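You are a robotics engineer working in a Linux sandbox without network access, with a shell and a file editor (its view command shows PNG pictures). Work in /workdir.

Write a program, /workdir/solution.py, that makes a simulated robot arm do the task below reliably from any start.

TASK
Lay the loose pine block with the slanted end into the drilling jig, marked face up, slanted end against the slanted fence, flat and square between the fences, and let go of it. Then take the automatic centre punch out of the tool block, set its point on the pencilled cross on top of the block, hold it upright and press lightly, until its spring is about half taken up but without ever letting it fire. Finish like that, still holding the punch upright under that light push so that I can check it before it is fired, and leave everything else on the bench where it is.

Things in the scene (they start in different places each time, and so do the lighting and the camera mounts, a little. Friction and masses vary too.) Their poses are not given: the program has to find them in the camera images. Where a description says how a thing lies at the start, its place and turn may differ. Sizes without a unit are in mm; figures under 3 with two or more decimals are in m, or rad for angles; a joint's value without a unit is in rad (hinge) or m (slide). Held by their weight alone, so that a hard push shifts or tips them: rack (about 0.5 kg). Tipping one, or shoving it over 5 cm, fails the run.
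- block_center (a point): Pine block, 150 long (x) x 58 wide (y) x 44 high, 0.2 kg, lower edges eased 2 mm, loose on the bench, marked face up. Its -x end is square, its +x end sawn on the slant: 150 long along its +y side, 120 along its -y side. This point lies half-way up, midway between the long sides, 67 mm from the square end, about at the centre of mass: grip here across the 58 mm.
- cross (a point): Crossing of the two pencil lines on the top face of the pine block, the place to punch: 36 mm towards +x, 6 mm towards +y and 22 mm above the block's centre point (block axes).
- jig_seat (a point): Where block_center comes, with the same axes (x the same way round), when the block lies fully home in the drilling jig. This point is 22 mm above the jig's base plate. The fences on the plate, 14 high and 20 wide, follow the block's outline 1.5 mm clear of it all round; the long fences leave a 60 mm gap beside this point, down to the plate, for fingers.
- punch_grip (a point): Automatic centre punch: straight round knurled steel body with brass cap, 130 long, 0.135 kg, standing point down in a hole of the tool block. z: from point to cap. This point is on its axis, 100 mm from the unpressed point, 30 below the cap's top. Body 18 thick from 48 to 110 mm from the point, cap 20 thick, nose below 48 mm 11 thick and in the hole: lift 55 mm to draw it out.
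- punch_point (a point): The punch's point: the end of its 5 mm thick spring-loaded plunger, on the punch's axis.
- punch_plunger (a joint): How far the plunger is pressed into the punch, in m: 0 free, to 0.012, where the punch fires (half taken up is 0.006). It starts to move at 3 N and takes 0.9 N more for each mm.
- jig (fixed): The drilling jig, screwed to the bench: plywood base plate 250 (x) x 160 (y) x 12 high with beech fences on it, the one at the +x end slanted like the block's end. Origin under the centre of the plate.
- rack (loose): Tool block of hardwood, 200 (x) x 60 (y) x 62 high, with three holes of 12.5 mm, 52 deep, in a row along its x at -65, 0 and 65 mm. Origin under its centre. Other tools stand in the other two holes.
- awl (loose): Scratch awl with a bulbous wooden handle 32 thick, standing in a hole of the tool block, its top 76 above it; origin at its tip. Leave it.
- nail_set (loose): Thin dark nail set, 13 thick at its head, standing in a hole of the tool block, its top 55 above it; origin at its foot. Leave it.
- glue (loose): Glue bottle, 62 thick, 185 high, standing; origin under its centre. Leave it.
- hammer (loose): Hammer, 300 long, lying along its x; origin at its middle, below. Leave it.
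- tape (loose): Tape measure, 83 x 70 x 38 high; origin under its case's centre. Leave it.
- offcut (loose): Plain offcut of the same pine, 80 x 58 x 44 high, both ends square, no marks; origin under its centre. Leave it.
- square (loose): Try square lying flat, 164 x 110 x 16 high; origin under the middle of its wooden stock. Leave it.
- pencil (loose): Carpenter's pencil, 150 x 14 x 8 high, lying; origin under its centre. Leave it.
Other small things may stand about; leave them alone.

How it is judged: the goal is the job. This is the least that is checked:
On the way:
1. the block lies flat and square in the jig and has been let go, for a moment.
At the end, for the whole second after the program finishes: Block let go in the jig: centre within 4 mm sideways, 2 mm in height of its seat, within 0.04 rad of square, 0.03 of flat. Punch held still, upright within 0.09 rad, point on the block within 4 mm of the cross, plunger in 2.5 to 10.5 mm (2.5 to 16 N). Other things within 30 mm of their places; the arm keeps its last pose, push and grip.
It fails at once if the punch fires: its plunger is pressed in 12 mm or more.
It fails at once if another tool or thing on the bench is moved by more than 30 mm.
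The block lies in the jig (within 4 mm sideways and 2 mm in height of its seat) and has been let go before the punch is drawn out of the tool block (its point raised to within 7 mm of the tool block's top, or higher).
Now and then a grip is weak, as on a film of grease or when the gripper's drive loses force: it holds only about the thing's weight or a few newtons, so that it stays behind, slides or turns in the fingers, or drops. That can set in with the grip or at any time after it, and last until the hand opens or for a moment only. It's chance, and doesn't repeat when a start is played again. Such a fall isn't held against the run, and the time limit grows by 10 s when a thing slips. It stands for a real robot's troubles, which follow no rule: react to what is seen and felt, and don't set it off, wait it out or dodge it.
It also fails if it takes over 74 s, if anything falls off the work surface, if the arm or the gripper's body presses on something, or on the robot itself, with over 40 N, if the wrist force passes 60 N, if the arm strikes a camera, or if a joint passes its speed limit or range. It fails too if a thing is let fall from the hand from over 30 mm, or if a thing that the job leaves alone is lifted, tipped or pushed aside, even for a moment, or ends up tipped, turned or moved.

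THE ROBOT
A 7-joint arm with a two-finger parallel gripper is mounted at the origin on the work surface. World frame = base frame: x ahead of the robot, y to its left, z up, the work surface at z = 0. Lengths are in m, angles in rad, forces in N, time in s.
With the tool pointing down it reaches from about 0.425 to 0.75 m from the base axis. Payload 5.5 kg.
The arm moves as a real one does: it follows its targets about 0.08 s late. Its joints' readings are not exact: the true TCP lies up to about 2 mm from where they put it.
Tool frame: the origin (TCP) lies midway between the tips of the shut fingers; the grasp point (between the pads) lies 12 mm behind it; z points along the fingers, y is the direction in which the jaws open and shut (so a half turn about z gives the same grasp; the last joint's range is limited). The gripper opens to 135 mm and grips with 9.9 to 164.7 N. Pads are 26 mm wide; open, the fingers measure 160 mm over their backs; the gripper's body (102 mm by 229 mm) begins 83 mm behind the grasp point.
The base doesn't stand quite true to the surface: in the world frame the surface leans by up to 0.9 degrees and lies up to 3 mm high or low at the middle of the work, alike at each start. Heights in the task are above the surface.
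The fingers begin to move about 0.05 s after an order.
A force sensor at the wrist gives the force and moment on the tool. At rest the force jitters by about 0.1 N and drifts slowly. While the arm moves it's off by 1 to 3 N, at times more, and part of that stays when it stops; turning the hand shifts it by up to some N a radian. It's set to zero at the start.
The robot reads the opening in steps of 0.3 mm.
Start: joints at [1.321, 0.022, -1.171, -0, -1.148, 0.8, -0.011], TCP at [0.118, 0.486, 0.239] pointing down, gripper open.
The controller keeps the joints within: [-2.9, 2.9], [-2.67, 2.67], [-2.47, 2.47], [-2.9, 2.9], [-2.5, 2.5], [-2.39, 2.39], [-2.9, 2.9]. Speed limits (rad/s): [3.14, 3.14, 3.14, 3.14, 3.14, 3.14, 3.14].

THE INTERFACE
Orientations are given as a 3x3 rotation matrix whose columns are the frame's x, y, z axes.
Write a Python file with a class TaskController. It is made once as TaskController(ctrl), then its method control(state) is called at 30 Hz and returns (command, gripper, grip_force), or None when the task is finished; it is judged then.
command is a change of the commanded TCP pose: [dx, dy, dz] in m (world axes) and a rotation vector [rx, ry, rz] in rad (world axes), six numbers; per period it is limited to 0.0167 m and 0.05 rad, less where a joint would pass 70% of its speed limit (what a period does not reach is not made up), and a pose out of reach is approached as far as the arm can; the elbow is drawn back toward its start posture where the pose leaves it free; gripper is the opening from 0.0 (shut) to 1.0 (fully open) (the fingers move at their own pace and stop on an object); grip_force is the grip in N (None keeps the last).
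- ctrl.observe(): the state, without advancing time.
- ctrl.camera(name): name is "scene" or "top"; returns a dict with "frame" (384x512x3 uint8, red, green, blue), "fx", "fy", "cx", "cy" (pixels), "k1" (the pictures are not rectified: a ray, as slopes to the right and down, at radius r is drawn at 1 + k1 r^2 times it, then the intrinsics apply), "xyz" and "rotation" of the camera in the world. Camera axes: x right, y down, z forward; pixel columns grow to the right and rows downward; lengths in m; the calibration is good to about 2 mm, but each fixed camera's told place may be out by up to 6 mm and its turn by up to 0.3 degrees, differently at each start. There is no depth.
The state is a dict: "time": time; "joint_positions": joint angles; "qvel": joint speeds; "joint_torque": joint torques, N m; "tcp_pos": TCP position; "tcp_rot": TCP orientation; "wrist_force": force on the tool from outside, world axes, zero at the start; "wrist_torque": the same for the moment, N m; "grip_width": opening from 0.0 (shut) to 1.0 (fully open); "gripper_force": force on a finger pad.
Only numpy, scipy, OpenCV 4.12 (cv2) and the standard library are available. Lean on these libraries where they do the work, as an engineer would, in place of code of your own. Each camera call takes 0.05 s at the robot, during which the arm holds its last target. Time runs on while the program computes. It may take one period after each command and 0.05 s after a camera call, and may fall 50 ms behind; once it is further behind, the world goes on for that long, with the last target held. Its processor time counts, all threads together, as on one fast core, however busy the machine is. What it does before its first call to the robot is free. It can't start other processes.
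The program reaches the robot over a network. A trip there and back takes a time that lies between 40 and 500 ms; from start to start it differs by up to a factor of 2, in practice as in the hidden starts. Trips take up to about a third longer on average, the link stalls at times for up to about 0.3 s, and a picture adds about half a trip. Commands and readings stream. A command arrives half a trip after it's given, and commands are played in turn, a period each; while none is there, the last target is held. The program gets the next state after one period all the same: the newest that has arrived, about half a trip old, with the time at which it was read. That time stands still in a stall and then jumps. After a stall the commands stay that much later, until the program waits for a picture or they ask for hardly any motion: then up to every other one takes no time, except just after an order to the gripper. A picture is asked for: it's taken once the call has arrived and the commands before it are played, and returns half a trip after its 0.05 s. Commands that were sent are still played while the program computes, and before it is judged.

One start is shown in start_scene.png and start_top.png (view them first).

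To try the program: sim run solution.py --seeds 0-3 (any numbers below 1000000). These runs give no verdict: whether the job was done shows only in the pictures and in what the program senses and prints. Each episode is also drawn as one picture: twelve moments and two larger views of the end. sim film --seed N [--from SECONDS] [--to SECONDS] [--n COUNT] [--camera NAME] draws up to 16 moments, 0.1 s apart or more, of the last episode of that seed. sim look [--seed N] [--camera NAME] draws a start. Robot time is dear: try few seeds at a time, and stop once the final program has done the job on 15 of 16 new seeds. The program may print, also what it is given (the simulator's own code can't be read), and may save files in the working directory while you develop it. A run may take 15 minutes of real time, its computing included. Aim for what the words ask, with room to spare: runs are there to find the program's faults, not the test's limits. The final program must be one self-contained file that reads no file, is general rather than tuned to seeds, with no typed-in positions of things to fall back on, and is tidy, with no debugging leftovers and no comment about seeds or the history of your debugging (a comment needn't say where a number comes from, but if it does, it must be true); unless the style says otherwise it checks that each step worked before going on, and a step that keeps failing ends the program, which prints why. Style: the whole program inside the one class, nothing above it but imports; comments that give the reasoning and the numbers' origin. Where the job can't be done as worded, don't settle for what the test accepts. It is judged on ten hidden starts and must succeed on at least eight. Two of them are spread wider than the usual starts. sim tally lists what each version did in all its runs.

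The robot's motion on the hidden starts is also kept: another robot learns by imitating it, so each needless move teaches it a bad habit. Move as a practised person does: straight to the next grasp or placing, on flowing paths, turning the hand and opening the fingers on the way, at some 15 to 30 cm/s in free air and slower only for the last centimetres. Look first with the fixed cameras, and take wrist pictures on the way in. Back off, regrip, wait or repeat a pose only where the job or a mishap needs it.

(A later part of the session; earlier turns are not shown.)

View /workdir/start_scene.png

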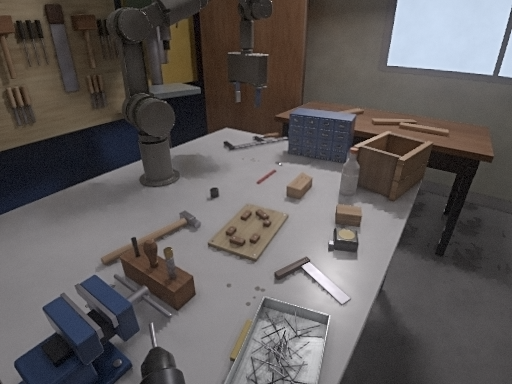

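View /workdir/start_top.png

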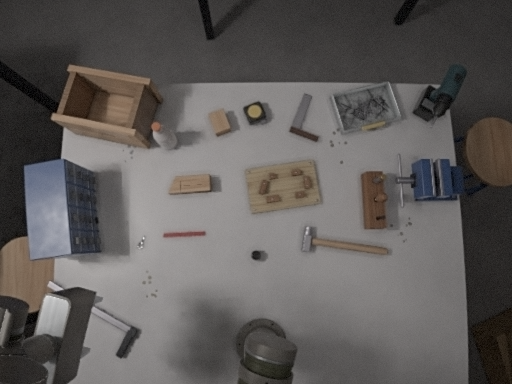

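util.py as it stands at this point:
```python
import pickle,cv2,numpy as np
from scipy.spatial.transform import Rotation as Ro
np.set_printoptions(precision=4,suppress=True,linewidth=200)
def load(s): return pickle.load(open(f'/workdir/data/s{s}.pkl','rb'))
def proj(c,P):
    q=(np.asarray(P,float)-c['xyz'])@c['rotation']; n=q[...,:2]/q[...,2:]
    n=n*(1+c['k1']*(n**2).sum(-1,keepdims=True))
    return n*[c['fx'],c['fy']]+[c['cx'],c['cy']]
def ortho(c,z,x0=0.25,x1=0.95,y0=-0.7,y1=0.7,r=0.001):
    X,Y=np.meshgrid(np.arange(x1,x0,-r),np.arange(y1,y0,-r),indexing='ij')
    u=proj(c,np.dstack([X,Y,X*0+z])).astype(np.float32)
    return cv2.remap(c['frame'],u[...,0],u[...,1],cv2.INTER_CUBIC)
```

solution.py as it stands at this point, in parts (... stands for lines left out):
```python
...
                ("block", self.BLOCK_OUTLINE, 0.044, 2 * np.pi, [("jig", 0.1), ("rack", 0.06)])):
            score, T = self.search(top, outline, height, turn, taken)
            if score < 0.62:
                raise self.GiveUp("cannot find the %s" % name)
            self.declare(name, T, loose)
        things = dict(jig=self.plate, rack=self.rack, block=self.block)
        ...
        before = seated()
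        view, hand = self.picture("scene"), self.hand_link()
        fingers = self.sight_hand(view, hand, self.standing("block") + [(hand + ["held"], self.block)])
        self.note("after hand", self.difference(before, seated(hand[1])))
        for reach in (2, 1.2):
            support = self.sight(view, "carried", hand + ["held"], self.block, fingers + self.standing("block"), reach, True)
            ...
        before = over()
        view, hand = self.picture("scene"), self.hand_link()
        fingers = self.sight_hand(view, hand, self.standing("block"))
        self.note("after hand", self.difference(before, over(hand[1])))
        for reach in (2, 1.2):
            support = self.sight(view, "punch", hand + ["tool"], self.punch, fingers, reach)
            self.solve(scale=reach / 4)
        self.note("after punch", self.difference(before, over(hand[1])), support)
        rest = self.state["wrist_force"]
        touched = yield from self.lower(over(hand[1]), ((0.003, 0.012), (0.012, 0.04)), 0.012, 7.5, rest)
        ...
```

```bash
cd /workdir; cat > solution.py <<'E'
import cv2
import numpy as np
from scipy.ndimage import gaussian_filter1d
from scipy.optimize import differential_evolution
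from scipy.spatial.transform import Rotation


class TaskController:
    """Lays the block in the jig, then holds the centre punch half pressed on the cross."""

    class Mishap(Exception):
        """A step went wrong in a way that another try can mend."""

    class GiveUp(Exception):
        """The job cannot go on."""

    RATE = 30
    OPENING = 0.135
    BLOCK_OUTLINE = [(-67, -29), (53, -29), (83, 29), (-67, 29)]
    CROSS = (0.036, 0.006, 0.044)
    HOLES = (-0.065, 0.0, 0.065)
    SEAT = (-0.008, 0.0, 0.012)
    BENCH_POINT, BENCH_LEAN = (0.55, 0.0, 0.0048), (-0.0136, -0.0084, 0.0)
    SPEED, CLIMB, TURN = 0.27, 0.18, 1.35
    BLOCK_GRIP, PUNCH_GRIP = 30.0, 60.0
    PUNCH_HOLD, POINT_HEIGHT = 0.084, 0.014
    CELL = 0.004
    BODY_Z = -114

    def __init__(self, ctrl):
        self.ctrl = ctrl
        cv2.setNumThreads(1)
        self.est, self.prior, self.sightings, self.ties, self.lens = {}, {}, {}, {}, {}
        self.opening, self.grip, self.looks = self.OPENING, self.BLOCK_GRIP, 0
        self.down = self.frame(turn=(np.pi, 0, 0))
        self.grid = np.mgrid[0:1:self.CELL, -0.8:0.8:self.CELL].transpose(1, 2, 0)
        self.plate = [self.prism(self.box(250, 160), 0, 12)]
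        slanted = self.box(20, 52) @ self.frame(turn=(0, 0, -np.arctan2(30, 58)))[:2, :2].T + (70, -4)
        self.fences = [self.prism(outline, 12, 26) for outline in (
            self.box(32, 20, -54, 40.5), self.box(32, 20, -54, -40.5), self.box(45, 20, 44.5, 40.5),
            self.box(22, 20, 33, -40.5), self.box(20, 48, -86.5), slanted)]
        self.block = [self.prism(self.BLOCK_OUTLINE, 0, 44)]
        self.rack = [self.prism(self.box(200, 60), 0, 62)]
        self.tools = [self.prism(self.disc(32, 1e3 * x), 62, 144) for x in self.HOLES]
        self.punch = [self.prism(self.disc(5), 2, 14), self.prism(self.disc(11), 26, 48),
                      self.prism(self.disc(18), 48, 110)]
        self.underside = np.array([(-0.064 + a * (0.129 + 0.52 * y), y, 0)
                                   for a in np.linspace(0, 1, 9) for y in np.linspace(-0.026, 0.026, 5)])
        self.script = self.job()

    def control(self, state):
        self.state = state
        try:
            return next(self.script), self.opening / self.OPENING, self.grip
        except StopIteration:
            return None
        except self.GiveUp as why:
            print("Stopped:", why)
            return None

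    def note(self, *a):
        pass

    # ----------------------------------------------------------------- the job

    def job(self):
        self.survey()
        self.target = self.tcp()
        yield from self.lay_block()
        yield from self.set_punch()

    def lay_block(self):
        for _ in range(5):
            try:
                yield from self.pick_block()
                yield from self.seat_block()
                return
            except self.Mishap as what:
                print("Block:", what)
                if (yield from self.find_block_again()):
                    return
        raise self.GiveUp("the block did not get into the jig in five tries")

    def choose_block_grip(self):
        lying, home = self.pose("bench", "block"), self.pose("bench", "jig", self.frame(self.SEAT))
        options = []
        for flip in (0, np.pi):
            for height in (0.016, 0.022, 0.028):
                grip = self.frame((0, 0, height), (0, 0, flip)) @ self.down
                for roll in (0, -0.1, 0.1, -0.2, 0.2, -0.3, 0.3):
                    rolled = self.frame((0, 0, 0.027 * abs(np.sin(roll))), (roll, 0, 0))
                    pick, place = lying @ rolled @ grip, home @ grip
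                    cost = self.effort(self.target, pick, 0.082) + self.effort(pick, place, 0.078)
                    options.append((cost + 8 * abs(roll) + 100 * (height - 0.016), rolled, grip))
        self.note("grip", min(options, key=lambda option: option[0])[0], self.difference(np.eye(4), min(options, key=lambda option: option[0])[1]), min(options, key=lambda option: option[0])[2][2, 3])
        return min(options, key=lambda option: option[0])[1:]

    def pick_block(self):
        rolled, grip = self.choose_block_grip()
        pick = self.pose("bench", "block", rolled, grip)
        self.opening, self.grip = 0.082, self.BLOCK_GRIP
        self.forget("held")
        self.declare("held", np.linalg.inv(grip), [0.01, 0.0002, 0.005, 0.003, 0.02, 0.003])
        yield from self.follow(self.route(pick, cruise=0.08, arrive=0.045))
        for _ in range(3):
            yield from self.close_on(0.058)
            self.see_block_gripped(rolled)
            over = self.raised(self.seated(), 0.038)
            load = self.apply(self.est["held"], self.underside)
            if (yield from self.follow(self.route(over, 0.056 + grip[2, 3], 0.035, 0.002, load), 0.058)):
                return
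            print("Block: the grip is weak; setting it down to grip again")
            yield from self.lower(pick, ((0, 0.01), (0.012, 0.028)), 0, 6)
            self.check_held(0.058)
            yield from self.let_go(0.07)
        raise self.Mishap("the grip stays weak")

    def seated(self, *hand_error):
        return self.pose("bench", "jig", self.frame(self.SEAT)) @ np.linalg.inv(self.pose(*hand_error, "held"))

    def seat_block(self):
        yield from self.settle()
        self.check_held(0.058)
        error = self.see_block_carried()
        goal = self.seated(error)
        pace = (0.002, 0.006, 0.018, 0.032), (0.006, 0.014, 0.014, 0.09)
        for _ in range(4):
            touched, free = yield from self.lower(goal, pace, 0.004, 8, give=True, thickness=0.058)
            height = self.level(self.tcp()) - self.level(goal)
            self.note("seat", touched, free, self.difference(goal, self.tcp()), self.load())
            if not (touched and 0.009 < height < 0.018):
                break
            goal = self.frame(self.away_from_fence()) @ self.raised(self.tcp(), -height)
            yield from self.glide(self.raised(goal, height + 0.006), 0.03)
        if not (touched and abs(height) < 0.003 and free < 0.006):
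            raise self.Mishap("it did not come down on the jig's plate as expected")
        yield from self.after_touch(self.seated(error), self.rest[:3])
        points = np.array([(0, 0, 0), (-0.06, 0, 0), (0.06, 0, 0), (0, 0, 0)])
        self.declare("block", self.pose("jig", self.frame(self.SEAT)), [0.003, 0.003, 0, 0, 0, 0.02])
        self.retire("block")
        placed = self.pose(self.tcp(), error, "held")
        self.note("placed", self.difference(self.pose("bench", "block"), placed))
        self.declare("block", np.linalg.inv(self.est["bench"]) @ placed, [0] * 6)
        yield from self.let_go(0.078)

    def retire(self, name):
        pass

    def after_touch(self, T, rest):
        yield from ()

    def away_from_fence(self):
        block, load = self.pose(self.tcp(), "held"), self.load()
        sensor = self.apply(self.tcp(), (0, 0, -0.25))
        moment = (load[3:] - np.cross(block[:3, 3] - sensor, load[:3])) @ block[:3, :3]
        contact = np.array([-moment[1], moment[0]]) / (load[:3] @ block[:3, 2])
        self.note("contact", contact * 1e3)
        return block[:3, :2] @ (-0.0025 * np.sign(contact) * (abs(contact) > (0.035, 0.012)))

    def find_block_again(self):
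        last = self.pose(self.tcp(), "held")
        yield from self.let_go(0.082)
        bearing = np.arctan2(last[1, 3], last[0, 3])
        aside = bearing - np.copysign(max(0.6, abs(bearing) + 0.05), bearing)
        yaw = self.heading(self.target) + aside - bearing
        goal = self.est["bench"] @ self.frame((0.46 * np.cos(aside), 0.46 * np.sin(aside), 0.13), (0, 0, yaw)) @ self.down
        yield from self.follow(self.route(goal, cruise=0.1, leave=0.05))
        yield from self.settle()
        self.see_block_astray(last)
        off = self.difference(self.pose("jig", self.frame(self.SEAT)), self.est["block"])
        self.note("astray", off)
        return np.linalg.norm(off[:2]) < 0.004 and off[2] < 0.004 and np.linalg.norm(off[3:]) < 0.07

    def set_punch(self):
        self.paint("block", self.block)
        grasp = self.choose_punch_grip()
        self.grip = self.PUNCH_GRIP
        clear = self.level(self.target) + 0.035
        for command in self.follow(self.route(grasp, cruise=0.08, leave=0.04, arrive=0.056)):
            if self.level(self.tcp()) > clear:
                self.opening = 0.042
            yield command
        for _ in range(4):
            try:
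                yield from self.draw_punch()
                yield from self.press_punch()
                return
            except self.Mishap as what:
                print("Punch:", what)
                yield from self.restore_punch(grasp)
        raise self.GiveUp("the punch could not be set on the cross in four tries")

    def choose_punch_grip(self):
        at = self.pose("bench", "rack", self.frame((self.hole, 0, self.POINT_HEIGHT + self.PUNCH_HOLD)))
        options = [at @ self.frame(turn=(0, 0, yaw)) @ self.down for yaw in np.arange(0, 2 * np.pi, 0.1)]
        return min(options, key=lambda T: self.effort(self.target, T, 0.042))

    def on_cross(self, yaw, *hand_error):
        T = self.est["bench"] @ self.frame(turn=(0, 0, yaw))
        T[:3, 3] = self.apply(self.pose("bench", "block"), self.CROSS)
        return T @ np.linalg.inv(self.pose(*hand_error, "punch"))

    def draw_punch(self):
        self.forget("punch")
        self.declare("punch", self.frame((0, 0, self.PUNCH_HOLD)) @ self.down, [0.002, 0.0003, 0.001, 0.003, 0.02, 0])
        yield from self.close_on(0.018)
        ray = self.pose("bench", "block")[:3, 3] - self.est["scene"][:3, 3]
        self.yaw = min(np.arctan2(ray[1], ray[0]) + np.array([-0.5, 0.5]) * np.pi,
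                       key=lambda yaw: self.effort(self.target, self.on_cross(yaw), 0.018))
        route = self.route(self.raised(self.on_cross(self.yaw), 0.018), self.PUNCH_HOLD + 0.085, 0.06, 0.002,
                           [self.est["punch"][:3, 3]])
        if not (yield from self.follow(route, 0.018)):
            raise self.Mishap("the grip is weak")

    def press_punch(self):
        yield from self.settle()
        self.check_held(0.018)
        goal = self.on_cross(self.yaw, self.see_punch())
        touched, _ = yield from self.lower(goal, ((0.003, 0.012), (0.012, 0.04)), 0.016, 7, thickness=0.018)
        self.note("press", touched, self.difference(goal, self.tcp()), self.load()[:3])
        yield from self.hold(10)
        push = self.load()[:3] @ self.est["bench"][:3, 2]
        self.note("end", self.difference(goal, self.tcp()), push)
        if not (touched and 6.5 < push < 11):
            raise self.Mishap("it slides in the fingers")
        error = self.see_punch()
        self.note("final", self.difference(self.pose("bench", "block", self.frame(self.CROSS)), self.pose(self.tcp(), error, "punch")))

    def restore_punch(self, grasp):
        raise self.GiveUp("todo")
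        yield

    # ------------------------------------------------------------------ motion

    def tcp(self):
        T = np.eye(4)
        T[:3, :3], T[:3, 3] = self.state["tcp_rot"], self.state["tcp_pos"]
        return T

    def width(self):
        return self.state["grip_width"] * self.OPENING

    def load(self):
        return np.r_[self.state["wrist_force"], self.state["wrist_torque"]] - self.rest

    def raised(self, T, height):
        return self.frame(height * self.est["bench"][:3, 2]) @ T

    def level(self, T):
        return self.apply(np.linalg.inv(self.est["bench"]), T[:3, 3])[2]

    @staticmethod
    def heading(T):
        return np.arctan2(T[1, 1], T[0, 1]) + np.pi / 2

    def wrist(self, T):
        return (np.arctan2(T[1, 3], T[0, 3]) - self.heading(T)) % (2 * np.pi) - np.pi

    def sweep(self, start, goal):
        swing = np.arctan2(goal[1, 3], goal[0, 3]) - np.arctan2(start[1, 3], start[0, 3])
        return swing - self.wrist(goal) + self.wrist(start)

    def hand_points(self, opening):
        finger = [(x, s * (opening / 2 + y), 0) for x in (-0.013, 0.013) for y in (0, 0.013) for s in (-1, 1)]
        slides = [(x, s * (opening / 2 + y), -0.095) for x in (-0.028, 0, 0.028) for y in (0.02, 0.042) for s in (-1, 1)]
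        body = [(x, y, -0.112) for x in np.linspace(-0.034, 0.034, 5) for y in np.linspace(-0.114, 0.114, 13)]
        return np.array(finger + slides + body + [(x, y, -0.095) for x in (-0.05, -0.068) for y in (-0.013, 0.013)])

    def relief_at(self, relief, xy):
        cells = np.round((xy - self.grid[0, 0]) / self.CELL).astype(int)
        return relief[cells[..., 0].clip(0, len(relief) - 1), cells[..., 1].clip(0, relief.shape[1] - 1)]

    def effort(self, start, goal, opening):
        points = self.apply(np.linalg.inv(self.est["bench"]) @ goal, self.hand_points(opening))
        overlap = (self.relief_at(self.keep_out, points[:, :2]) + 0.004 - points[:, 2]).clip(0, 0.01).sum()
        return abs(self.sweep(start, goal)) + 400 * overlap + 100 * (abs(self.wrist(goal)) > 2.75)

    def stroke(self, seconds, blend=10):
        speed = np.convolve(np.ones(max(1, int(np.ceil(seconds * self.RATE)))), np.hanning(blend + 2)[1:-1])
        return np.cumsum(speed) / speed.sum()

    def route(self, goal, cruise, leave=0.0, arrive=0.0, load=np.zeros((0, 3))):
        back = np.linalg.inv(self.est["bench"])
        start, goal = back @ self.target, back @ goal
        points = np.vstack([self.hand_points(self.opening or self.width()), load])
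        routes = [self.route_via(start, goal, inward, cruise, leave, arrive, points) for inward in (0, 0.04, 0.08)]
        best = int(np.argmin([len(route) + 100 * route[:, 2, 3].max() + 2 * k for k, route in enumerate(routes)]))
        self.note("route", best, len(routes[best]), routes[best][:, 2, 3].max())
        return self.est["bench"] @ routes[best]

    def route_via(self, start, goal, inward, cruise, leave, arrive, points):
        (a, z0), (b, z1) = ((T[:2, 3], T[2, 3]) for T in (start, goal))
        middle, reach = (a + b) / 2, np.hypot(*(a + b) / 2)
        bow = middle * (max(reach - inward, min(0.44, np.hypot(*a), np.hypot(*b))) / reach - 1)
        yaw = self.sweep(start, goal)
        tilt = self.difference(np.eye(4), self.frame(turn=(0, 0, -yaw)) @ goal @ np.linalg.inv(start))[3:]

        def poses(u, z):
            T = np.tile(np.eye(4), (len(u), 1, 1))
            turn = Rotation.from_rotvec(np.outer(u, (0, 0, yaw))) * Rotation.from_rotvec(np.outer(u, tilt))
            T[:, :3, :3] = turn.as_matrix() @ start[:3, :3]
            T[:, :2, 3], T[:, 2, 3] = a + np.outer(u, b - a) + np.outer(4 * u * (1 - u), bow), z
            return T

        length = np.hypot(np.hypot(*(b - a)), 2.3 * np.hypot(*bow))
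        u = self.stroke(max(length / self.SPEED, np.hypot(yaw, np.linalg.norm(tilt)) / self.TURN), 12)
        gone, left = np.array([u, 1 - u]) * (length + 0.1 * abs(yaw))
        swept = self.apply(poses(u, 0), points)
        floor = np.maximum((self.relief_at(self.keep_out, swept[..., :2]) - swept[..., 2]).max(1) + 0.01,
                           np.minimum(cruise, np.minimum(z0 + leave + 0.8 * gone, z1 + arrive + 0.8 * left)))
        floor[np.minimum(gone, left) < 0.001] = -1
        peak = max(z0, z1, floor.max())
        up = np.r_[z0, z0 + (peak - z0) * self.stroke((peak - z0) / self.CLIMB)]
        down = np.r_[0, (peak - z1) * self.stroke((peak - z1) / self.CLIMB)]

        def height(steps, sink):
            return up.take(steps + 1, mode="clip") - down.take(steps + 1 - sink, mode="clip")

        steps = np.arange(len(u))
        wait = next(k for k in range(len(up)) if (up.take(steps + 1 + k, mode="clip") > floor - 1e-6).all())
        sink = next(k for k in range(max(0, wait + len(u) - len(down)), wait + len(u) + 1)
                    if (height(steps + wait, k) > floor - 1e-6).all())
        steps = np.arange(max(len(up) - 1, wait + len(u), sink + len(down) - 1))
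        return poses(np.r_[0, u].take(steps + 1 - wait, mode="clip"), height(steps, sink))

    def send(self, T):
        turn = Rotation.from_matrix(T[:3, :3] @ self.target[:3, :3].T).as_rotvec()
        self.pace = np.r_[T[:3, 3] - self.target[:3, 3], turn]
        self.target = T
        return self.pace

    def hold(self, periods):
        for _ in range(periods):
            yield self.send(self.target)

    def brake(self):
        pace = self.pace
        for share in (0.75, 0.5, 0.3, 0.15, 0.05):
            T = self.frame(turn=share * pace[3:]) @ self.target
            T[:3, 3] = self.target[:3, 3] + share * pace[:3]
            yield self.send(T)

    def follow(self, route, thickness=None):
        firm_at = self.state["time"]
        for T in route:
            if thickness:
                if self.state["gripper_force"] > 0.6 * self.grip:
                    firm_at = self.state["time"]
                lifting = np.linalg.norm(self.difference(route[0], T)[:2]) < 0.004 and self.level(T) > self.level(self.target)
                if self.width() < thickness - 0.004 or lifting and self.state["time"] > firm_at + 0.08:
                    last = self.tcp()
                    yield from self.brake()
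                    self.check_held(thickness, last)
                    return False
            yield self.send(T)
        return True

    def check_held(self, thickness, where=None):
        if abs(self.width() - thickness) > 0.004:
            self.lost_at = self.tcp() if where is None else where
            raise self.Mishap("it is not between the fingers")

    def settle(self):
        for _ in range(15):
            if np.linalg.norm(self.tcp()[:3, 3] - self.target[:3, 3]) < 0.004:
                break
            yield self.send(self.target)

    def glide(self, goal, speed):
        start, move = self.target, self.difference(self.target, goal)
        for s in self.stroke(max(np.linalg.norm(move[:3]) / speed, np.linalg.norm(move[3:]) / 0.8), 6):
            yield self.send(start @ self.frame(s * move[:3], s * move[3:]))

    def close_on(self, thickness):
        self.opening = 0.0
        for _ in range(45):
            yield self.send(self.target)
            if self.width() < thickness + (0.002 if self.state["gripper_force"] > 3 else -0.004):
                break
        self.rest = np.r_[self.state["wrist_force"], self.state["wrist_torque"]]
        self.note("closed", self.width(), self.state["gripper_force"], self.state["wrist_force"])
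        self.check_held(thickness)

    def let_go(self, opening):
        enough, self.opening = min(self.width() + 0.002, opening - 0.002), opening
        for _ in range(45):
            if self.width() > enough:
                return
            yield self.send(self.target)
        raise self.GiveUp("the fingers do not open")

    def lower(self, goal, pace, beyond, limit, give=False, thickness=None):
        up = self.est["bench"][:3, 2]
        height = self.level(self.target) - self.level(goal)
        start = self.difference(self.raised(goal, height), self.target)
        speed, trim, shift, free = 0.0, np.zeros(3), np.zeros(3), height
        for step in range(240):
            if thickness:
                self.check_held(thickness)
            off, load = self.tcp()[:3, 3] - goal[:3, 3] - shift, self.load()
            above, push = off @ up, load[:3] @ up
            sideways = load[:3] - push * up
            if speed < 0.03 and push > (3 if give and above < 0.003 else limit):
                return True, free
            if above < -beyond + 0.001:
                break
            if push < 2.5:
                free = above
            if speed < 0.03 and np.linalg.norm(load[:3]) < 1.2:
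                self.rest += 0.1 * load
            excess = np.linalg.norm(sideways) - 1.5 - 0.3 * abs(push)
            if give and speed < 0.03 and excess > 0:
                shift = np.clip(shift + min(1e-4 * excess, 3e-4) * sideways / np.linalg.norm(sideways), -0.004, 0.004)
            speed = min(speed + 0.02, np.interp(height, *pace) * (0.5 if give and push > 3 else 1))
            height = min(height, max(height - speed / self.RATE, above - 0.0018 - 0.2 * speed))
            if step > 6:
                trim += 0.3 * (np.clip(-0.7 * (off - above * up), -0.0015, 0.0015) - trim)
            left = max(0, 1 - (step + 1) / 6) * start
            yield self.send(self.frame(trim + shift) @ self.raised(goal, height) @ self.frame(left[:3], left[3:]))
        return False, free

    # ------------------------------------------------------------------- looks

    def survey(self):
        self.declare("bench", self.frame(self.BENCH_POINT, self.BENCH_LEAN) @ self.frame((-self.BENCH_POINT[0], 0, 0)),
                     [0, 0, 0.001, 0.001, 0.001, 0])
        top, scene = self.picture("top"), self.picture("scene")
        for name, outline, height, turn, taken in (
                ("jig", self.box(250, 160), 0.012, np.pi, ()),
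                ("rack", self.box(200, 60), 0.062, np.pi, [("jig", 0.1)]),
                ("block", self.BLOCK_OUTLINE, 0.044, 2 * np.pi, [("jig", 0.1), ("rack", 0.06)])):
            score, T = self.search(top, outline, height, turn, taken)
            if score < 0.62:
                raise self.GiveUp("cannot find the %s" % name)
            self.declare(name, T, [0.02, 0.02, 0, 0, 0, 0.2])
        things = dict(jig=self.plate, rack=self.rack, block=self.block)
        for view, reach, free in ((top, 4, list(things)), (top, 2, list(things)), (scene, 6, ["scene"]),
                                  (scene, 3, None), (scene, 1.5, None), (top, 1.5, None)):
            if free is None and reach == 1.5 and view is scene:
                self.orient_jig(top, scene)
            for name, solids in things.items():
                others = self.standing(name) + [(["bench", "rack"], self.tools)]
                self.sight(view, name + view["camera"], ["bench", name], solids, others, reach, reach < 2, True)
            self.solve(free, reach / 4)
        self.see_hand(scene, [], (4, 2, 1.5))
        self.hole = self.find_punch(top, scene)
        self.map_obstacles(top, scene)
        self.before = {}
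        for view in top, scene:
            view["image"][self.silhouettes(view, [(["bench", "block"], self.block)], 4)] = view["white"], 0
            self.before[view["camera"]] = view["image"]

    def standing(self, *but):
        things = dict(jig=self.plate, rack=self.rack + self.tools, block=self.block)
        return [(["bench", name], solids) for name, solids in things.items() if name not in but]

    def orient_jig(self, *views):
        ways = np.array([self.est["jig"], self.est["jig"] @ self.frame(turn=(0, 0, np.pi))])
        scores = sum(self.likeness(self.edge_maps(view), self.fences, self.est["bench"] @ ways) for view in views)
        self.note("jig way", scores[0] - scores[1])
        self.forget("jig")
        self.declare("jig", ways[scores.argmax()], self.prior["jig"][1])

    def find_punch(self, top, scene):
        def colour(view, x, heights):
            pixels = self.project(view["camera"], self.apply(self.pose("bench", "rack"), [(x, 0, z) for z in heights]))
            return self.sample(view["rgb"], pixels[None])[0].mean(0) / view["white"]

        def score(x):
            brass = sum(colour(view, x, (0.128, 0.135, 0.142)) @ (-0.5, 1, -0.5) for view in (top, scene))
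            return brass + 0.3 * colour(scene, x, (0.08, 0.09, 0.1)) @ (-0.6, 0, 1)

        self.note("punch", np.round(np.diff(np.sort([score(x) for x in self.HOLES]))[-1], 3))
        return max(self.HOLES, key=score)

    def map_obstacles(self, *views):
        def seen(view, image, cells, z):
            points = self.apply(self.est["bench"], np.c_[self.grid[tuple(cells.T)], np.full(len(cells), z)])
            column, row = self.project(view["camera"], points).round().astype(int).T
            return image[row.clip(0, len(image) - 1), column.clip(0, image.shape[1] - 1)]

        self.relief = np.zeros(self.grid.shape[:2], np.float32)
        everywhere = np.argwhere(np.linalg.norm(self.grid, axis=2) < 0.95)
        for sign, foot, gap in ((-1, 0.085, 9), (1, 0.012, 3)):
            masks = [cv2.morphologyEx(np.uint8(sign * view["hue"] > 0.13), cv2.MORPH_CLOSE, np.ones((gap, gap)))
                     for view in views]
            cells = everywhere
            for z in np.arange(foot, 0.24, 0.008):
                for view, mask in zip(views, masks):
                    cells = cells[seen(view, mask, cells, z) > 0]
                if z > 0.11:
                    self.relief[tuple(cells.T)] = z + 0.008
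        for name, solids in (("jig", self.plate), ("rack", self.rack), ("block", self.block)):
            self.relief[cv2.dilate(self.footprint(name, solids[0]), np.ones((9, 9))) > 0] = 0
        orange = np.min([seen(view, view["rgb"] @ (1, -1, 0) / view["white"], everywhere, 0.178) for view in views], 0)
        if orange.max() > 0.2:
            self.relief[np.linalg.norm(self.grid - self.grid[tuple(everywhere[orange.argmax()])], axis=2) < 0.036] = 0.185
        self.paint("jig", self.plate + self.fences)
        self.paint("rack", self.rack + [tool for x, tool in zip(self.HOLES, self.tools) if x != self.hole])
        others = self.relief.copy()
        self.paint("rack", self.tools)
        self.relief = others

    def footprint(self, name, solid):
        corners = (self.apply(self.est[name], solid["starts"])[:, :2] - self.grid[0, 0]) / self.CELL
        hull = cv2.convexHull(np.int32(np.round(16 * corners[:, ::-1])))
        return cv2.fillConvexPoly(np.zeros(self.relief.shape, np.uint8), hull, 1, shift=4)

    def paint(self, name, solids):
        for solid in solids:
            top = self.apply(self.est[name], solid["starts"])[:, 2].max()
            self.relief = np.maximum(self.relief, np.float32(top) * self.footprint(name, solid))
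        self.keep_out = cv2.dilate(self.relief, cv2.getStructuringElement(cv2.MORPH_ELLIPSE, (7, 7)))

    def see_hand(self, view, others, reaches=(2.5, 1.5), holding=None):
        self.looks += 1
        hand = [self.tcp(), "hand %d" % self.looks]
        self.declare(hand[1], np.eye(4), [0.0006] * 3 + [0.002] * 3)
        seen, rest = self.hand_shape()
        others = others + [(hand, rest)] + ([(hand + [holding[0]], holding[1])] if holding else [])
        for reach in reaches:
            support = self.sight(view, hand[1], hand, seen, others, reach)
            self.solve(scale=reach / 4)
        self.note("hand", support)
        return hand, [(hand, seen + rest)]

    def see_block_gripped(self, rolled):
        view = self.picture("scene")
        hand, fingers = self.see_hand(view, self.standing())
        points = np.array([(0, 0, 0), (-0.06, 0, 0), (0.06, 0, 0)])
        axes = self.pose("bench", "block", rolled)[:3, :3].T[[0, 2, 2]]
        self.ties["pick"] = hand + ["held"], ["bench", "block", rolled], points, axes, 0.0006
        self.solve()
        self.note("held", self.difference(self.prior["held"][0], self.est["held"]))

    def slip(self, view, hand, fingers, name, solids, slides, drops, turns):
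        nominal = self.est[name]
        moves = np.array(np.meshgrid(slides, drops, turns)).reshape(3, -1).T
        moves = np.vstack([np.zeros(3), moves])
        T = np.tile(np.eye(4), (len(moves), 1, 1))
        T[:, :3, :3] = Rotation.from_euler("y", moves[:, 2]).as_matrix()
        T[:, :3, 3] = np.c_[moves[:, 0], 0 * moves[:, 0], moves[:, 1] - 0.012] - T[:, :3, :3] @ (0, 0, -0.012)
        scores = self.likeness(self.edge_maps(view, True, fingers), solids, self.pose(*hand) @ T @ nominal)
        self.note("slip?", name, scores[0], scores.max(), moves[scores.argmax()] * 1e3)
        return T[scores.argmax()] @ nominal, scores[0], scores.max()

    def see_block_carried(self):
        before = self.seated()
        view = self.picture("scene")
        self.rest = np.r_[self.state["wrist_force"], self.state["wrist_torque"]]
        hand, fingers = self.see_hand(view, self.standing("block"), holding=("held", self.block))
        self.note("after hand", self.difference(before, self.seated(hand[1])))
        moved, stayed, best = self.slip(view, hand, fingers, "held", self.block, np.arange(-0.006, 0.007, 0.003),
                                        np.arange(-0.0025, 0.026, 0.0025), np.arange(-0.4, 0.41, 0.04))
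        if best > 1.3 * stayed:
            print("Block: it has moved in the fingers")
            self.forget("held")
            self.declare("held", moved, [0.003, 0.0002, 0.003, 0.003, 0.04, 0.003])
            for reach in (2, 1.2):
                self.sight(view, "held", hand + ["held"], self.block, fingers + self.standing("block"), reach, True)
                self.solve(["held"], reach / 4)
        return hand[1]

    def see_block_astray(self, last):
        views = [self.picture("top"), self.picture("scene")]
        hand = [([self.tcp()], sum(self.hand_shape(), []))]
        maps = [self.edge_maps(view, True, hand) for view in views]

        def poses(p):
            T = np.tile(np.eye(4), (len(p), 1, 1))
            T[:, :3, 3], T[:, :3, :3] = p[:, :3], Rotation.from_euler("ZYX", p[:, 3:]).as_matrix()
            return T

        def misfit(p):
            return -sum(self.likeness(m, self.block, self.est["bench"] @ poses(p.T)) for m in maps)

        last = np.linalg.inv(self.est["bench"]) @ last
        centre = np.r_[last[:2, 3], 0, np.arctan2(last[1, 0], last[0, 0]), 0, 0]
        guesses = centre + np.mgrid[-0.06:0.061:0.006, -0.06:0.061:0.006, 0:1, -0.6:0.61:0.1, 0:1, 0:1].reshape(6, -1).T
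        ground = self.relief_at(self.relief, self.apply(poses(guesses), self.underside * 0.94)[..., :2]).clip(max=0.062)
        tilts = np.mgrid[-0.24:0.25:0.08, -0.45:0.46:0.15].reshape(2, -1).T
        lifts = np.array([(ground - np.float32(self.underside[:, :2] @ (-pitch, roll))).max(1) for pitch, roll in tilts])
        guesses[:, 2], guesses[:, 4:] = lifts.min(0), tilts[lifts.argmin(0)]
        span = np.array([0.075, 0.075, 0.045, 0.7, 0.35, 0.6])
        start = guesses[np.argsort(misfit(guesses.T))[:80]]
        start += np.random.default_rng(0).normal(size=start.shape) * (0.001, 0.001, 0.002, 0.02, 0.02, 0.04)
        fit = differential_evolution(misfit, np.c_[centre - span, centre + span], init=start, maxiter=40, tol=0, rng=0,
                                     polish=False, vectorized=True, updating="deferred")
        self.note("astray fit", -fit.fun, fit.x * 1.0)
        if -fit.fun < 0.6:
            raise self.GiveUp("the block is lost from view or has fallen on its side")
        self.forget("block")
        self.declare("block", poses(fit.x[None])[0], [0.003, 0.003, 0.002, 0.04, 0.02, 0.02])
        for reach in (1.5, 1.2):
            for view in views:
                others = hand + self.standing("block") + [(["bench", "jig"], self.fences)]
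                self.sight(view, "block" + view["camera"], ["bench", "block"], self.block, others, reach, True)
            self.solve(["block"], reach / 4)

    def see_punch(self):
        before = self.on_cross(self.yaw)
        view = self.picture("scene")
        self.rest = np.r_[self.state["wrist_force"], self.state["wrist_torque"]]
        hand, fingers = self.see_hand(view, self.standing())
        moved, stayed, best = self.slip(view, hand, fingers, "punch", self.punch, np.arange(-0.006, 0.007, 0.002),
                                        np.arange(-0.016, 0.017, 0.004), np.arange(-0.21, 0.22, 0.03))
        self.forget("punch")
        if best > 1.25 * stayed:
            self.declare("punch", moved, [0.003, 0.0003, 0.003, 0.003, 0.04, 0])
        for reach in (2, 1.2):
            self.sight(view, "punch", hand + ["punch"], self.punch, fingers, reach)
            self.solve(["punch"], reach / 4)
        self.note("after punch", self.difference(before, self.on_cross(self.yaw, hand[1])))
        return hand[1]

    # ------------------------------------------------------------------ vision

    def picture(self, camera):
        shot = self.ctrl.camera(camera)
        self.state = self.ctrl.observe()
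        if camera not in self.est:
            told = np.eye(4)
            told[:3, :3], told[:3, 3] = shot["rotation"], shot["xyz"]
            self.declare(camera, told, [0.003] * 6)
            self.lens[camera] = (shot["fx"], shot["fy"]), (shot["cx"], shot["cy"]), shot["k1"]
        rgb = shot["frame"].astype(np.float32)
        luma, warmth = cv2.cvtColor(rgb, cv2.COLOR_RGB2GRAY), rgb[..., 0] - rgb[..., 2]
        bench = self.project(camera, np.mgrid[0.25:0.75:0.02, -0.45:0.45:0.02, 0:1].reshape(3, -1).T)[None]
        warmth -= np.median(self.sample(warmth / (luma + 1), bench)) * luma
        return dict(camera=camera, rgb=rgb, white=np.median(self.sample(luma, bench)), image=np.dstack([luma, warmth]),
                    hue=warmth / (cv2.GaussianBlur(luma, None, 1.2) + 5))

    @staticmethod
    def sample(image, pixels, how=cv2.INTER_LINEAR):
        return cv2.remap(image, pixels.astype(np.float32), None, how, borderMode=cv2.BORDER_REPLICATE)

    def project(self, camera, points):
        T, (focal, centre, k1) = self.est[camera], self.lens[camera]
        ray = (np.asarray(points) - T[:3, 3]) @ T[:3, :3]
        x, y = ray[..., 0] / ray[..., 2], ray[..., 1] / ray[..., 2]
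        stretch = 1 + k1 * np.minimum(x * x + y * y, 2)
        return np.stack([x * stretch * focal[0] + centre[0], y * stretch * focal[1] + centre[1]], -1)

    def across(self, camera, points, normals):
        d = (self.project(camera, points[:, None] + 1e-5 * np.eye(4, 3, -1)) * normals[:, None]).sum(2)
        return d[:, 0], (d[:, 1:] - d[:, :1]) / 1e-5

    def search(self, view, outline, height, turn, taken):
        grid = self.grid[40:230, 35:-35]
        wood = np.clip(view["hue"] / 0.14 - 0.3, 0, 1)
        footprint = np.min([self.sample(wood, self.project(view["camera"], self.apply(
            self.est["bench"], np.dstack([grid, np.full(grid.shape[:2], z)])))) for z in (0, height)], 0)
        allowed = abs(np.linalg.norm(grid, axis=2) - 0.57) < 0.26
        for name, radius in taken:
            allowed &= np.linalg.norm(grid - self.est[name][:2, 3], axis=2) > radius
        outline = np.asarray(outline) / 1e3 / self.CELL
        half = int(np.linalg.norm(outline, axis=1).max()) + 6
        best = (-1, None)
        for yaw in np.arange(0, turn, np.radians(7.5)):
            inside = np.zeros((2 * half + 1,) * 2, np.uint8)
            corners = outline @ self.frame(turn=(0, 0, yaw))[:2, :2].T
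            cv2.fillConvexPoly(inside, np.int32(np.round(16 * (corners[:, ::-1] + half))), 1, shift=4)
            ring = cv2.dilate(inside, cv2.getStructuringElement(cv2.MORPH_ELLIPSE, (11, 11))) - inside
            score = cv2.filter2D(footprint, -1, np.float32(inside / inside.sum() - ring / ring.sum())) * allowed
            at = np.unravel_index(score.argmax(), score.shape)
            if score[at] > best[0]:
                best = score[at], self.frame((*grid[at], 0), (0, 0, yaw))
        return best

    def silhouettes(self, view, things, margin):
        mask = np.zeros(view["image"].shape[:2], np.uint8)
        for chain, solids in things:
            for solid in solids:
                corners = self.project(view["camera"], self.apply(self.pose(*chain), solid["starts"]))
                cv2.fillConvexPoly(mask, cv2.convexHull(np.int32(corners.round())), 1)
        return cv2.dilate(mask, np.ones((2 * margin + 1,) * 2)) > 0

    def edge_maps(self, view, only_new=False, hidden=()):
        images = [view["image"]]
        if only_new:
            before = self.before[view["camera"]]
            images.append(images[0] - before * np.median(images[0][::4, ::4, 0] / (before[::4, ::4, 0] + 1)))
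        mask, maps = self.silhouettes(view, hidden, 1), []
        for image in images:
            image = cv2.GaussianBlur(image, None, 0.7) * np.float32((1, 2))
            gx, gy = (cv2.Sobel(image, -1, dx, 1 - dx, scale=1 / 8) for dx in (1, 0))
            maps.append(np.dstack([p[..., 0] + p[..., 1] for p in (gy * gy, -2 * gx * gy, gx * gx)]))
            maps[-1][mask] = 0
        return view["camera"], maps

    def likeness(self, edge_maps, solids, poses):
        camera, maps = edge_maps
        eyes = np.einsum("nji,nj->ni", poses[:, :3, :3], self.est[camera][:3, 3] - poses[:, :3, 3])
        total, weight = 0, 0
        for solid in solids:
            shown = (eyes @ solid["normals"].T > solid["offsets"])[:, solid["faces"]].sum(2)
            shown = shown == 1 if len(solid["normals"]) > 6 else shown > 0
            used = shown.any(0)
            starts, ends = (self.project(camera, self.apply(poses, solid[k][used])) for k in ("starts", "ends"))
            run = np.float32(ends - starts)
            length = np.hypot(run[..., 0], run[..., 1]) + 1e-6
            x, y = run[..., 0] / length, run[..., 1] / length
            for t in np.linspace(0.08, 0.92, 7):
                found = [self.sample(m, starts + t * run) for m in maps]
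                strength = np.sqrt(np.min([f[..., 0] * x * x + f[..., 1] * x * y + f[..., 2] * y * y for f in found], 0).clip(0))
                total += (shown[:, used] * length * strength / (strength + 5)).sum(1)
                weight += (shown[:, used] * length).sum(1)
        return total / weight

    def hidden(self, camera, points, things):
        covered = np.zeros(len(points), bool)
        for chain, solids in things:
            back = np.linalg.inv(self.pose(*chain))
            local, eye = self.apply(back, points), self.apply(back, self.est[camera][:3, 3])
            for solid in solids:
                a, b = (p @ solid["normals"].T - solid["offsets"] + 2e-4 for p in (local, eye))
                t = a / (a - b + 1e-12)
                covered |= np.where(a > b, t, 0).max(1).clip(0) < np.where(a <= b, t, 1).min(1).clip(max=1)
        return covered

    def edges(self, camera, chain, solids, others, creases):
        T, eye = self.pose(*chain), self.est[camera]
        rows = [np.zeros((0, 7))]
        for solid in solids:
            facing = solid["normals"] @ self.apply(np.linalg.inv(T), eye[:3, 3]) > solid["offsets"]
            shown = facing[solid["faces"]].sum(1)
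            starts, ends, centre = (self.project(camera, self.apply(T, solid[k])) for k in ("starts", "ends", "centre"))
            for e in np.flatnonzero((shown == 1) | (shown == 2) & creases):
                run = ends[e] - starts[e]
                length = np.hypot(*run)
                n = int((length - 2) / 4)
                if n > 0:
                    normal = np.array([run[1], -run[0]]) / length
                    normal *= np.copysign(1, normal @ (starts[e] - centre))
                    t = 0.5 + (np.arange(n) - (n - 1) / 2) * 4 / length
                    points = solid["starts"][e] + t[:, None] * (solid["ends"][e] - solid["starts"][e])
                    rows.append(np.c_[points, np.tile([*normal, min(1, 2 / n), shown[e] - 1], (n, 1))])
        rows = np.vstack(rows)
        points = self.apply(T, rows[:, :3])
        pixel = np.linalg.norm(points - eye[:3, 3], axis=1)[:, None] / self.lens[camera][0][0]
        aside = np.vstack([points + k * pixel * (rows[:, 3:5] @ eye[:3, :2].T) for k in (-2, 0, 2)])
        rows = rows[~self.hidden(camera, points, [(chain, solids)]) & ~self.hidden(camera, aside, others).reshape(3, -1).any(0)]
        return rows[:, :3], rows[:, 3:5], rows[:, 5], rows[:, 6] > 0

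    def contrast(self, view, pixels, normals, reach, wood):
        t = np.arange(-reach - 4, reach + 4.1, 0.25)
        line = pixels[:, None] + t[:, None] * normals[:, None]
        along = (normals[:, ::-1] * (1, -1))[:, None]
        profile = np.mean([self.sample(view["image"], line + k * along, cv2.INTER_CUBIC)
                           for k in (-1.5, -0.5, 0.5, 1.5)], 0)
        light, warm = (4 * gaussian_filter1d(profile[..., c], s, order=1)[:, 16:-16] for c, s in ((0, 2), (1, 6)))
        return t[16:-16], np.where(wood[:, None], -3 * warm.clip(max=0), np.hypot(light, 2 * warm))

    def sight(self, view, key, chain, solids, others, reach, creases=False, wood=False):
        camera = view["camera"]
        points, normals, weight, crease = self.edges(camera, chain, solids, others, creases)
        self.sightings.pop(key, None)
        if len(points) < 3:
            return 0.0
        T = self.pose(*chain)
        world = self.apply(T, points)
        across, gradient = self.across(camera, world, normals)
        t, g = self.contrast(view, self.project(camera, world), normals, reach, wood & ~crease)
        peaks = (g[:, 1:-1] >= g[:, :-2]) & (g[:, 1:-1] > g[:, 2:])
        merit = peaks * g[:, 1:-1] * np.exp(-0.5 * (t[1:-1] / reach) ** 2)
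        best = merit.argmax(1) + 1
        a, b, c = (g[np.arange(len(g)), best + k] for k in (-1, 0, 1))
        offset = t[best] + np.clip((a - c) / (2 * (a - 2 * b + c) - 1e-9), -0.5, 0.5) / 4
        ok = merit.max(1) > 5
        if wood:
            side = abs(gradient @ T[:3, 2]) * 2 * solids[0]["centre"][2]
            ok &= ~crease | (side > 2.5)
            weight = weight * np.where((points[:, 2] < 1e-3) & (side > 2.5), 0.3, 1)
        self.sightings[key] = dict(camera=camera, chain=chain, points=points[ok], normals=normals[ok], rim=~crease[ok],
                                   found=(across + offset)[ok], weight=weight[ok] / 0.2 ** 2, swell=0.0)
        return np.mean(ok & (abs(offset) < 0.8))

    # --------------------------------------------------------------- estimator

    def declare(self, name, T, spread):
        self.est[name], self.prior[name] = T.copy(), (T.copy(), np.maximum(spread, 1e-6))

    def forget(self, name):
        if name not in self.est:
            return
        old = "%s %d" % (name, len(self.est))
        self.est[old], self.prior[old] = self.est[name], self.prior[name]
        for chain in [m["chain"] for m in self.sightings.values()] + [c for m in self.ties.values() for c in m[:2]]:
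            chain[:] = [old if isinstance(link, str) and link == name else link for link in chain]
        self.sightings = {k + (old if old in [c for c in m["chain"] if isinstance(c, str)] else ""): m for k, m in self.sightings.items()}

    def pose(self, *chain):
        T = np.eye(4)
        for link in chain:
            T = T @ (self.est[link] if isinstance(link, str) else link)
        return T

    def solve(self, free=None, scale=0.4):
        free = free or list(self.est)
        slot = {name: slice(6 * i, 6 * i + 6) for i, name in enumerate(free)}

        def jacobian(chain, points, gradient):
            J, F = np.zeros((len(points), 6 * len(free))), np.eye(4)
            for link in chain:
                F = F @ self.pose(link)
                if isinstance(link, str) and link in slot:
                    J[:, slot[link]] = np.c_[gradient @ F[:3, :3], np.cross(points - F[:3, 3], gradient) @ F[:3, :3]]
            return J

        for _ in range(3):
            weight = np.concatenate([self.prior[name][1] for name in free]) ** -2
            H = np.diag(weight)
            g = -weight * np.concatenate([self.difference(self.prior[name][0], self.est[name]) for name in free])
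            for m in self.sightings.values():
                points = self.apply(self.pose(*m["chain"]), m["points"])
                across, gradient = self.across(m["camera"], points, m["normals"])
                miss = m["found"] - across
                J = jacobian(m["chain"], points, gradient) - jacobian([m["camera"]], points, gradient)
                w = m["weight"] / (1 + ((miss - m["swell"] * m["rim"]) / scale) ** 2)
                rim = w * m["rim"]
                total, common = rim.sum() + 0.3 ** -2, J.T @ rim
                m["swell"] = rim @ miss / total
                H += J.T @ (J * w[:, None]) - np.outer(common, common) / total
                g += J.T @ (w * miss) - common * m["swell"]
            for one, other, points, directions, spread in self.ties.values():
                a, b = self.apply(self.pose(*one), points), self.apply(self.pose(*other), points)
                J = (jacobian(one, a, directions) - jacobian(other, b, directions)) / spread
                H += J.T @ J
                g += J.T @ ((b - a) * directions).sum(1) / spread
            step = np.linalg.solve(H, g)
            for name in free:
                self.est[name] = self.est[name] @ self.frame(*step[slot[name]].reshape(2, 3))

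    # ---------------------------------------------------------------- geometry

    @staticmethod
    def frame(at=(0, 0, 0), turn=(0, 0, 0)):
        T = np.eye(4)
        T[:3, :3], T[:3, 3] = cv2.Rodrigues(np.array(turn, float))[0], at
        return T

    @staticmethod
    def apply(T, points):
        shift = T[:, None, :3, 3] if T.ndim == 3 else T[:3, 3]
        return np.asarray(points) @ np.swapaxes(T[..., :3, :3], -1, -2) + shift

    @staticmethod
    def difference(A, B):
        D = np.linalg.inv(A) @ B
        return np.r_[D[:3, 3], Rotation.from_matrix(D[:3, :3]).as_rotvec()]

    @staticmethod
    def box(length, width, x=0, y=0):
        return np.array([(-1, -1), (1, -1), (1, 1), (-1, 1)]) * (length, width) / 2 + (x, y)

    @staticmethod
    def disc(diameter, x=0):
        a = np.arange(16) * np.pi / 8
        return np.c_[np.cos(a), np.sin(a)] * diameter / 2 + (x, 0)

    @staticmethod
    def prism(outline, bottom, top):
        outline = np.asarray(outline) / 1e3
        n = len(outline)
        i, j = np.arange(n), (np.arange(n) + 1) % n
        low, high = (np.c_[outline, np.full(n, z / 1e3)] for z in (bottom, top))
        sides = np.cross(low[j] - low, (0, 0, 1))
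        normals = np.vstack([sides / np.linalg.norm(sides, axis=1)[:, None], (0, 0, 1), (0, 0, -1)])
        return dict(normals=normals, offsets=(normals * np.vstack([low, high[0], low[0]])).sum(1),
                    starts=np.vstack([high, low, low[j]]), ends=np.vstack([high[j], low[j], high[j]]),
                    faces=np.c_[np.tile(i, 3), np.r_[np.full(n, n), np.full(n, n + 1), j]],
                    centre=(low + high).mean(0) / 2)

    def hand_shape(self):
        half, z = 1e3 * self.width() / 2, self.BODY_Z
        angles = np.linspace(0, np.pi / 2, 4)
        outline = [corner + 12 * np.array([np.cos(a), np.sin(a)])
                   for k, corner in enumerate(self.box(43, 203)) for a in np.pi * (1 + k / 2) + angles]
        seen = [self.prism(outline, z - 121, z)]
        seen += [self.prism(self.box(25, 11.6, 0, s * (half + 7)), -95, z + 112) for s in (-1, 1)]
        rest = [self.prism(self.box(56, 42, 0, s * (half + 21)), z, -95) for s in (-1, 1)]
        rest += [self.prism(self.box(36, 30, -51), -150, -95), self.prism(self.box(8, 8, -38, 18), -240, -125),
                 self.prism(self.disc(60), -400, z - 121)]
        return seen, rest
E
python3 - <<'E'
s=open('solution.py').read()
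s=s.replace('''        self.forget("jig")
        self.declare("jig", ways''','''        self.sightings = {k: m for k, m in self.sightings.items() if "jig" not in k}
        self.declare("jig", ways''')
s=s.replace('''        points = np.array([(0, 0, 0), (-0.06, 0, 0), (0.06, 0, 0), (0, 0, 0)])
        self.declare("block", self.pose("jig", self.frame(self.SEAT)), [0.003, 0.003, 0, 0, 0, 0.02])
        self.retire("block")
        placed = self.pose(self.tcp(), error, "held")
        self.note("placed", self.difference(self.pose("bench", "block"), placed))
''','''        placed = self.pose(self.tcp(), error, "held")
        self.note("placed", self.difference(self.pose("bench", "jig", self.frame(self.SEAT)), placed))
        self.forget("block")
''').replace('''    def retire(self, name):
        pass

''','')
open('solution.py','w').write(s)
E
cat > off.py <<'E'
from util import *
import importlib,solution,time
class Fake:
    def __init__(s,d): s.d=d
    def camera(s,n): return s.d[n]
    def observe(s): return s.d['st']
def pr(*a): print(*[round(float(x),3) if isinstance(x,(float,np.floating)) else (x*1e3).round(1) if isinstance(x,np.ndarray) and x.shape==(6,) else x for x in a],end=' | ')
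def start(sd,verbose=False):
    c=solution.TaskController(Fake(load(sd))); c.state=c.ctrl.observe()
    if verbose: c.note=pr
    c.survey(); c.target=c.tcp(); return c
if __name__=='__main__':
  E=[]
  for sd in range(30):
    t=time.process_time(); print(sd,end=' '); c=start(sd,True); r,g=c.choose_block_grip(); c.opening=.082; p=c.pose('bench','block',r,g); c.route(p,.08,0,.045); t=time.process_time()-t
    c.target=p; c.declare('held',np.linalg.inv(g),[1]*6); c.opening=.058;c.route(c.raised(c.seated(),.038),.056+g[2,3],.035,.002,c.apply(c.est['held'],c.underside))
    print(round(t,2)); E.append(np.r_[c.difference(c.prior['scene'][0],c.est['scene']),c.difference(c.prior['top'][0],c.est['top']),c.difference(c.prior['bench'][0],c.est['bench'])[2:5]]*1e3)
  print(np.mean(E,0).round(1),np.std(E,0).round(1),sep='\n')
E
OMP_NUM_THREADS=1 python3 off.py
```

```text
0 jig way 0.298 | hand 0.872 | punch 0.108 | grip 4.512 [0. 0. 0. 0. 0. 0.] 0.016 | route 0 77 0.242 | route 0 112 0.072 | 0.55
1 jig way 0.298 | hand 0.974 | punch 0.097 | grip 1.295 [0. 0. 0. 0. 0. 0.] 0.016 | route 0 73 0.244 | route 0 63 0.072 | 0.5
2 jig way 0.328 | hand 0.949 | punch 0.12 | grip 4.402 [0. 0. 0. 0. 0. 0.] 0.016 | route 0 73 0.243 | route 0 82 0.072 | 0.5
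3 jig way 0.299 | hand 0.949 | punch 0.097 | grip 2.482 [0. 0. 0. 0. 0. 0.] 0.016 | route 0 69 0.244 | route 0 62 0.072 | 0.49
4 jig way 0.315 | hand 0.974 | punch 0.112 | grip 1.515 [  0.    0.    2.7 100.    0.    0. ] 0.016 | route 1 66 0.243 | route 0 81 0.072 | 0.5
5 jig way 0.302 | hand 0.872 | punch 0.136 | grip 0.801 [0. 0. 0. 0. 0. 0.] 0.016 | route 0 124 0.243 | route 0 71 0.072 | 0.52
6 jig way 0.226 | hand 0.949 | punch 0.08 | grip 0.952 [0. 0. 0. 0. 0. 0.] 0.016 | route 0 132 0.243 | route 0 72 0.072 | 0.51
7 jig way 0.317 | hand 0.821 | punch 0.132 | grip 3.725 [0. 0. 0. 0. 0. 0.] 0.016 | route 0 79 0.242 | route 0 103 0.072 | 0.54
8 jig way 0.185 | hand 0.974 | punch 0.086 | grip 5.877 [   0.    0.    8. -300.    0.    0.] 0.016 | route 0 137 0.243 | route 0 78 0.072 | 0.51
9 jig way 0.32 | hand 0.974 | punch 0.104 | grip 2.737 [0. 0. 0. 0. 0. 0.] 0.016 | route 0 117 0.243 | route 0 61 0.072 | 0.5
10 jig way 0.263 | hand 0.949 | punch 0.14 | grip 0.451 [0. 0. 0. 0. 0. 0.] 0.016 | route 0 73 0.243 | route 0 59 0.083 | 0.51
11 jig way 0.269 | hand 0.923 | punch 0.096 | grip 4.671 [0. 0. 0. 0. 0. 0.] 0.016 | route 0 134 0.244 | route 0 82 0.072 | 0.45
12 jig way 0.264 | hand 0.949 | punch 0.111 | grip 5.497 [   0.    0.    8. -300.    0.    0.] 0.016 | route 0 68 0.243 | route 0 73 0.072 | 0.41
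13 jig way 0.292 | hand 0.846 | punch 0.132 | grip 1.938 [0. 0. 0. 0. 0. 0.] 0.016 | route 0 74 0.243 | route 0 52 0.072 | 0.42
14 jig way 0.221 | hand 0.949 | punch 0.072 | grip 0.775 [0. 0. 0. 0. 0. 0.] 0.016 | route 0 131 0.244 | route 0 78 0.072 | 0.41
15 jig way 0.23 | hand 0.974 | punch 0.06 | grip 1.231 [0. 0. 0. 0. 0. 0.] 0.016 | route 0 123 0.243 | route 0 70 0.072 | 0.41
16 jig way 0.215 | hand 0.949 | punch 0.171 | grip 3.015 [0. 0. 0. 0. 0. 0.] 0.016 | route 0 71 0.243 | route 0 64 0.072 | 0.41
17 jig way 0.29 | hand 0.821 | punch 0.045 | grip 5.11 [0. 0. 0. 0. 0. 0.] 0.016 | route 0 135 0.243 | route 0 87 0.072 | 0.39
18 jig way 0.247 | hand 0.949 | punch 0.081 | grip 3.152 [0. 0. 0. 0. 0. 0.] 0.016 | route 0 122 0.243 | route 0 70 0.072 | 0.36
19 jig way 0.283 | hand 0.974 | punch 0.066 | grip 3.823 [0. 0. 0. 0. 0. 0.] 0.016 | route 0 136 0.243 | route 0 106 0.072 | 0.37
20 jig way 0.27 | hand 0.974 | punch 0.075 | grip 0.731 [0. 0. 0. 0. 0. 0.] 0.016 | route 0 130 0.243 | route 0 80 0.072 | 0.37
21 jig way 0.285 | hand 0.897 | punch 0.086 | grip 3.152 [0. 0. 0. 0. 0. 0.] 0.016 | route 0 127 0.242 | route 0 76 0.072 | 0.39
22 jig way 0.306 | hand 0.872 | punch 0.089 | grip 0.462 [0. 0. 0. 0. 0. 0.] 0.016 | route 0 125 0.243 | route 0 64 0.072 | 0.43
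23 jig way 0.344 | hand 0.923 | punch 0.137 | grip 1.557 [0. 0. 0. 0. 0. 0.] 0.016 | route 0 69 0.243 | route 0 67 0.072 | 0.47
24 jig way 0.273 | hand 0.974 | punch 0.11 | grip 1.386 [0. 0. 0. 0. 0. 0.] 0.016 | route 0 66 0.243 | route 0 55 0.072 | 0.45
25 jig way 0.295 | hand 0.974 | punch 0.169 | grip 1.09 [0. 0. 0. 0. 0. 0.] 0.016 | route 0 57 0.243 | route 0 84 0.072 | 0.45
26 jig way 0.257 | hand 0.923 | punch 0.102 | grip 2.775 [0. 0. 0. 0. 0. 0.] 0.016 | route 0 121 0.243 | route 0 66 0.072 | 0.46
27 jig way 0.293 | hand 0.974 | punch 0.152 | grip 1.035 [0. 0. 0. 0. 0. 0.] 0.016 | route 0 72 0.243 | route 0 64 0.072 | 0.45
28 jig way 0.304 | hand 0.974 | punch 0.106 | grip 1.507 [0. 0. 0. 0. 0. 0.] 0.016 | route 0 72 0.244 | route 0 50 0.072 | 0.48
29 jig way 0.296 | hand 0.921 | punch 0.118 | grip 4.612 [0. 0. 0. 0. 0. 0.] 0.016 | route 0 72 0.244 | route 0 80 0.072 | 0.47
[-0.6 -2.1 -0.9  0.1 -1.   0.5  0.1  0.8 -0.4 -0.9  0.1 -0.3  0.   0.3  0.2]
[1.5 1.7 1.2 1.9 1.8 1.5 1.3 1.5 1.9 1.9 1.7 1.9 0.4 0.3 0.3]
```

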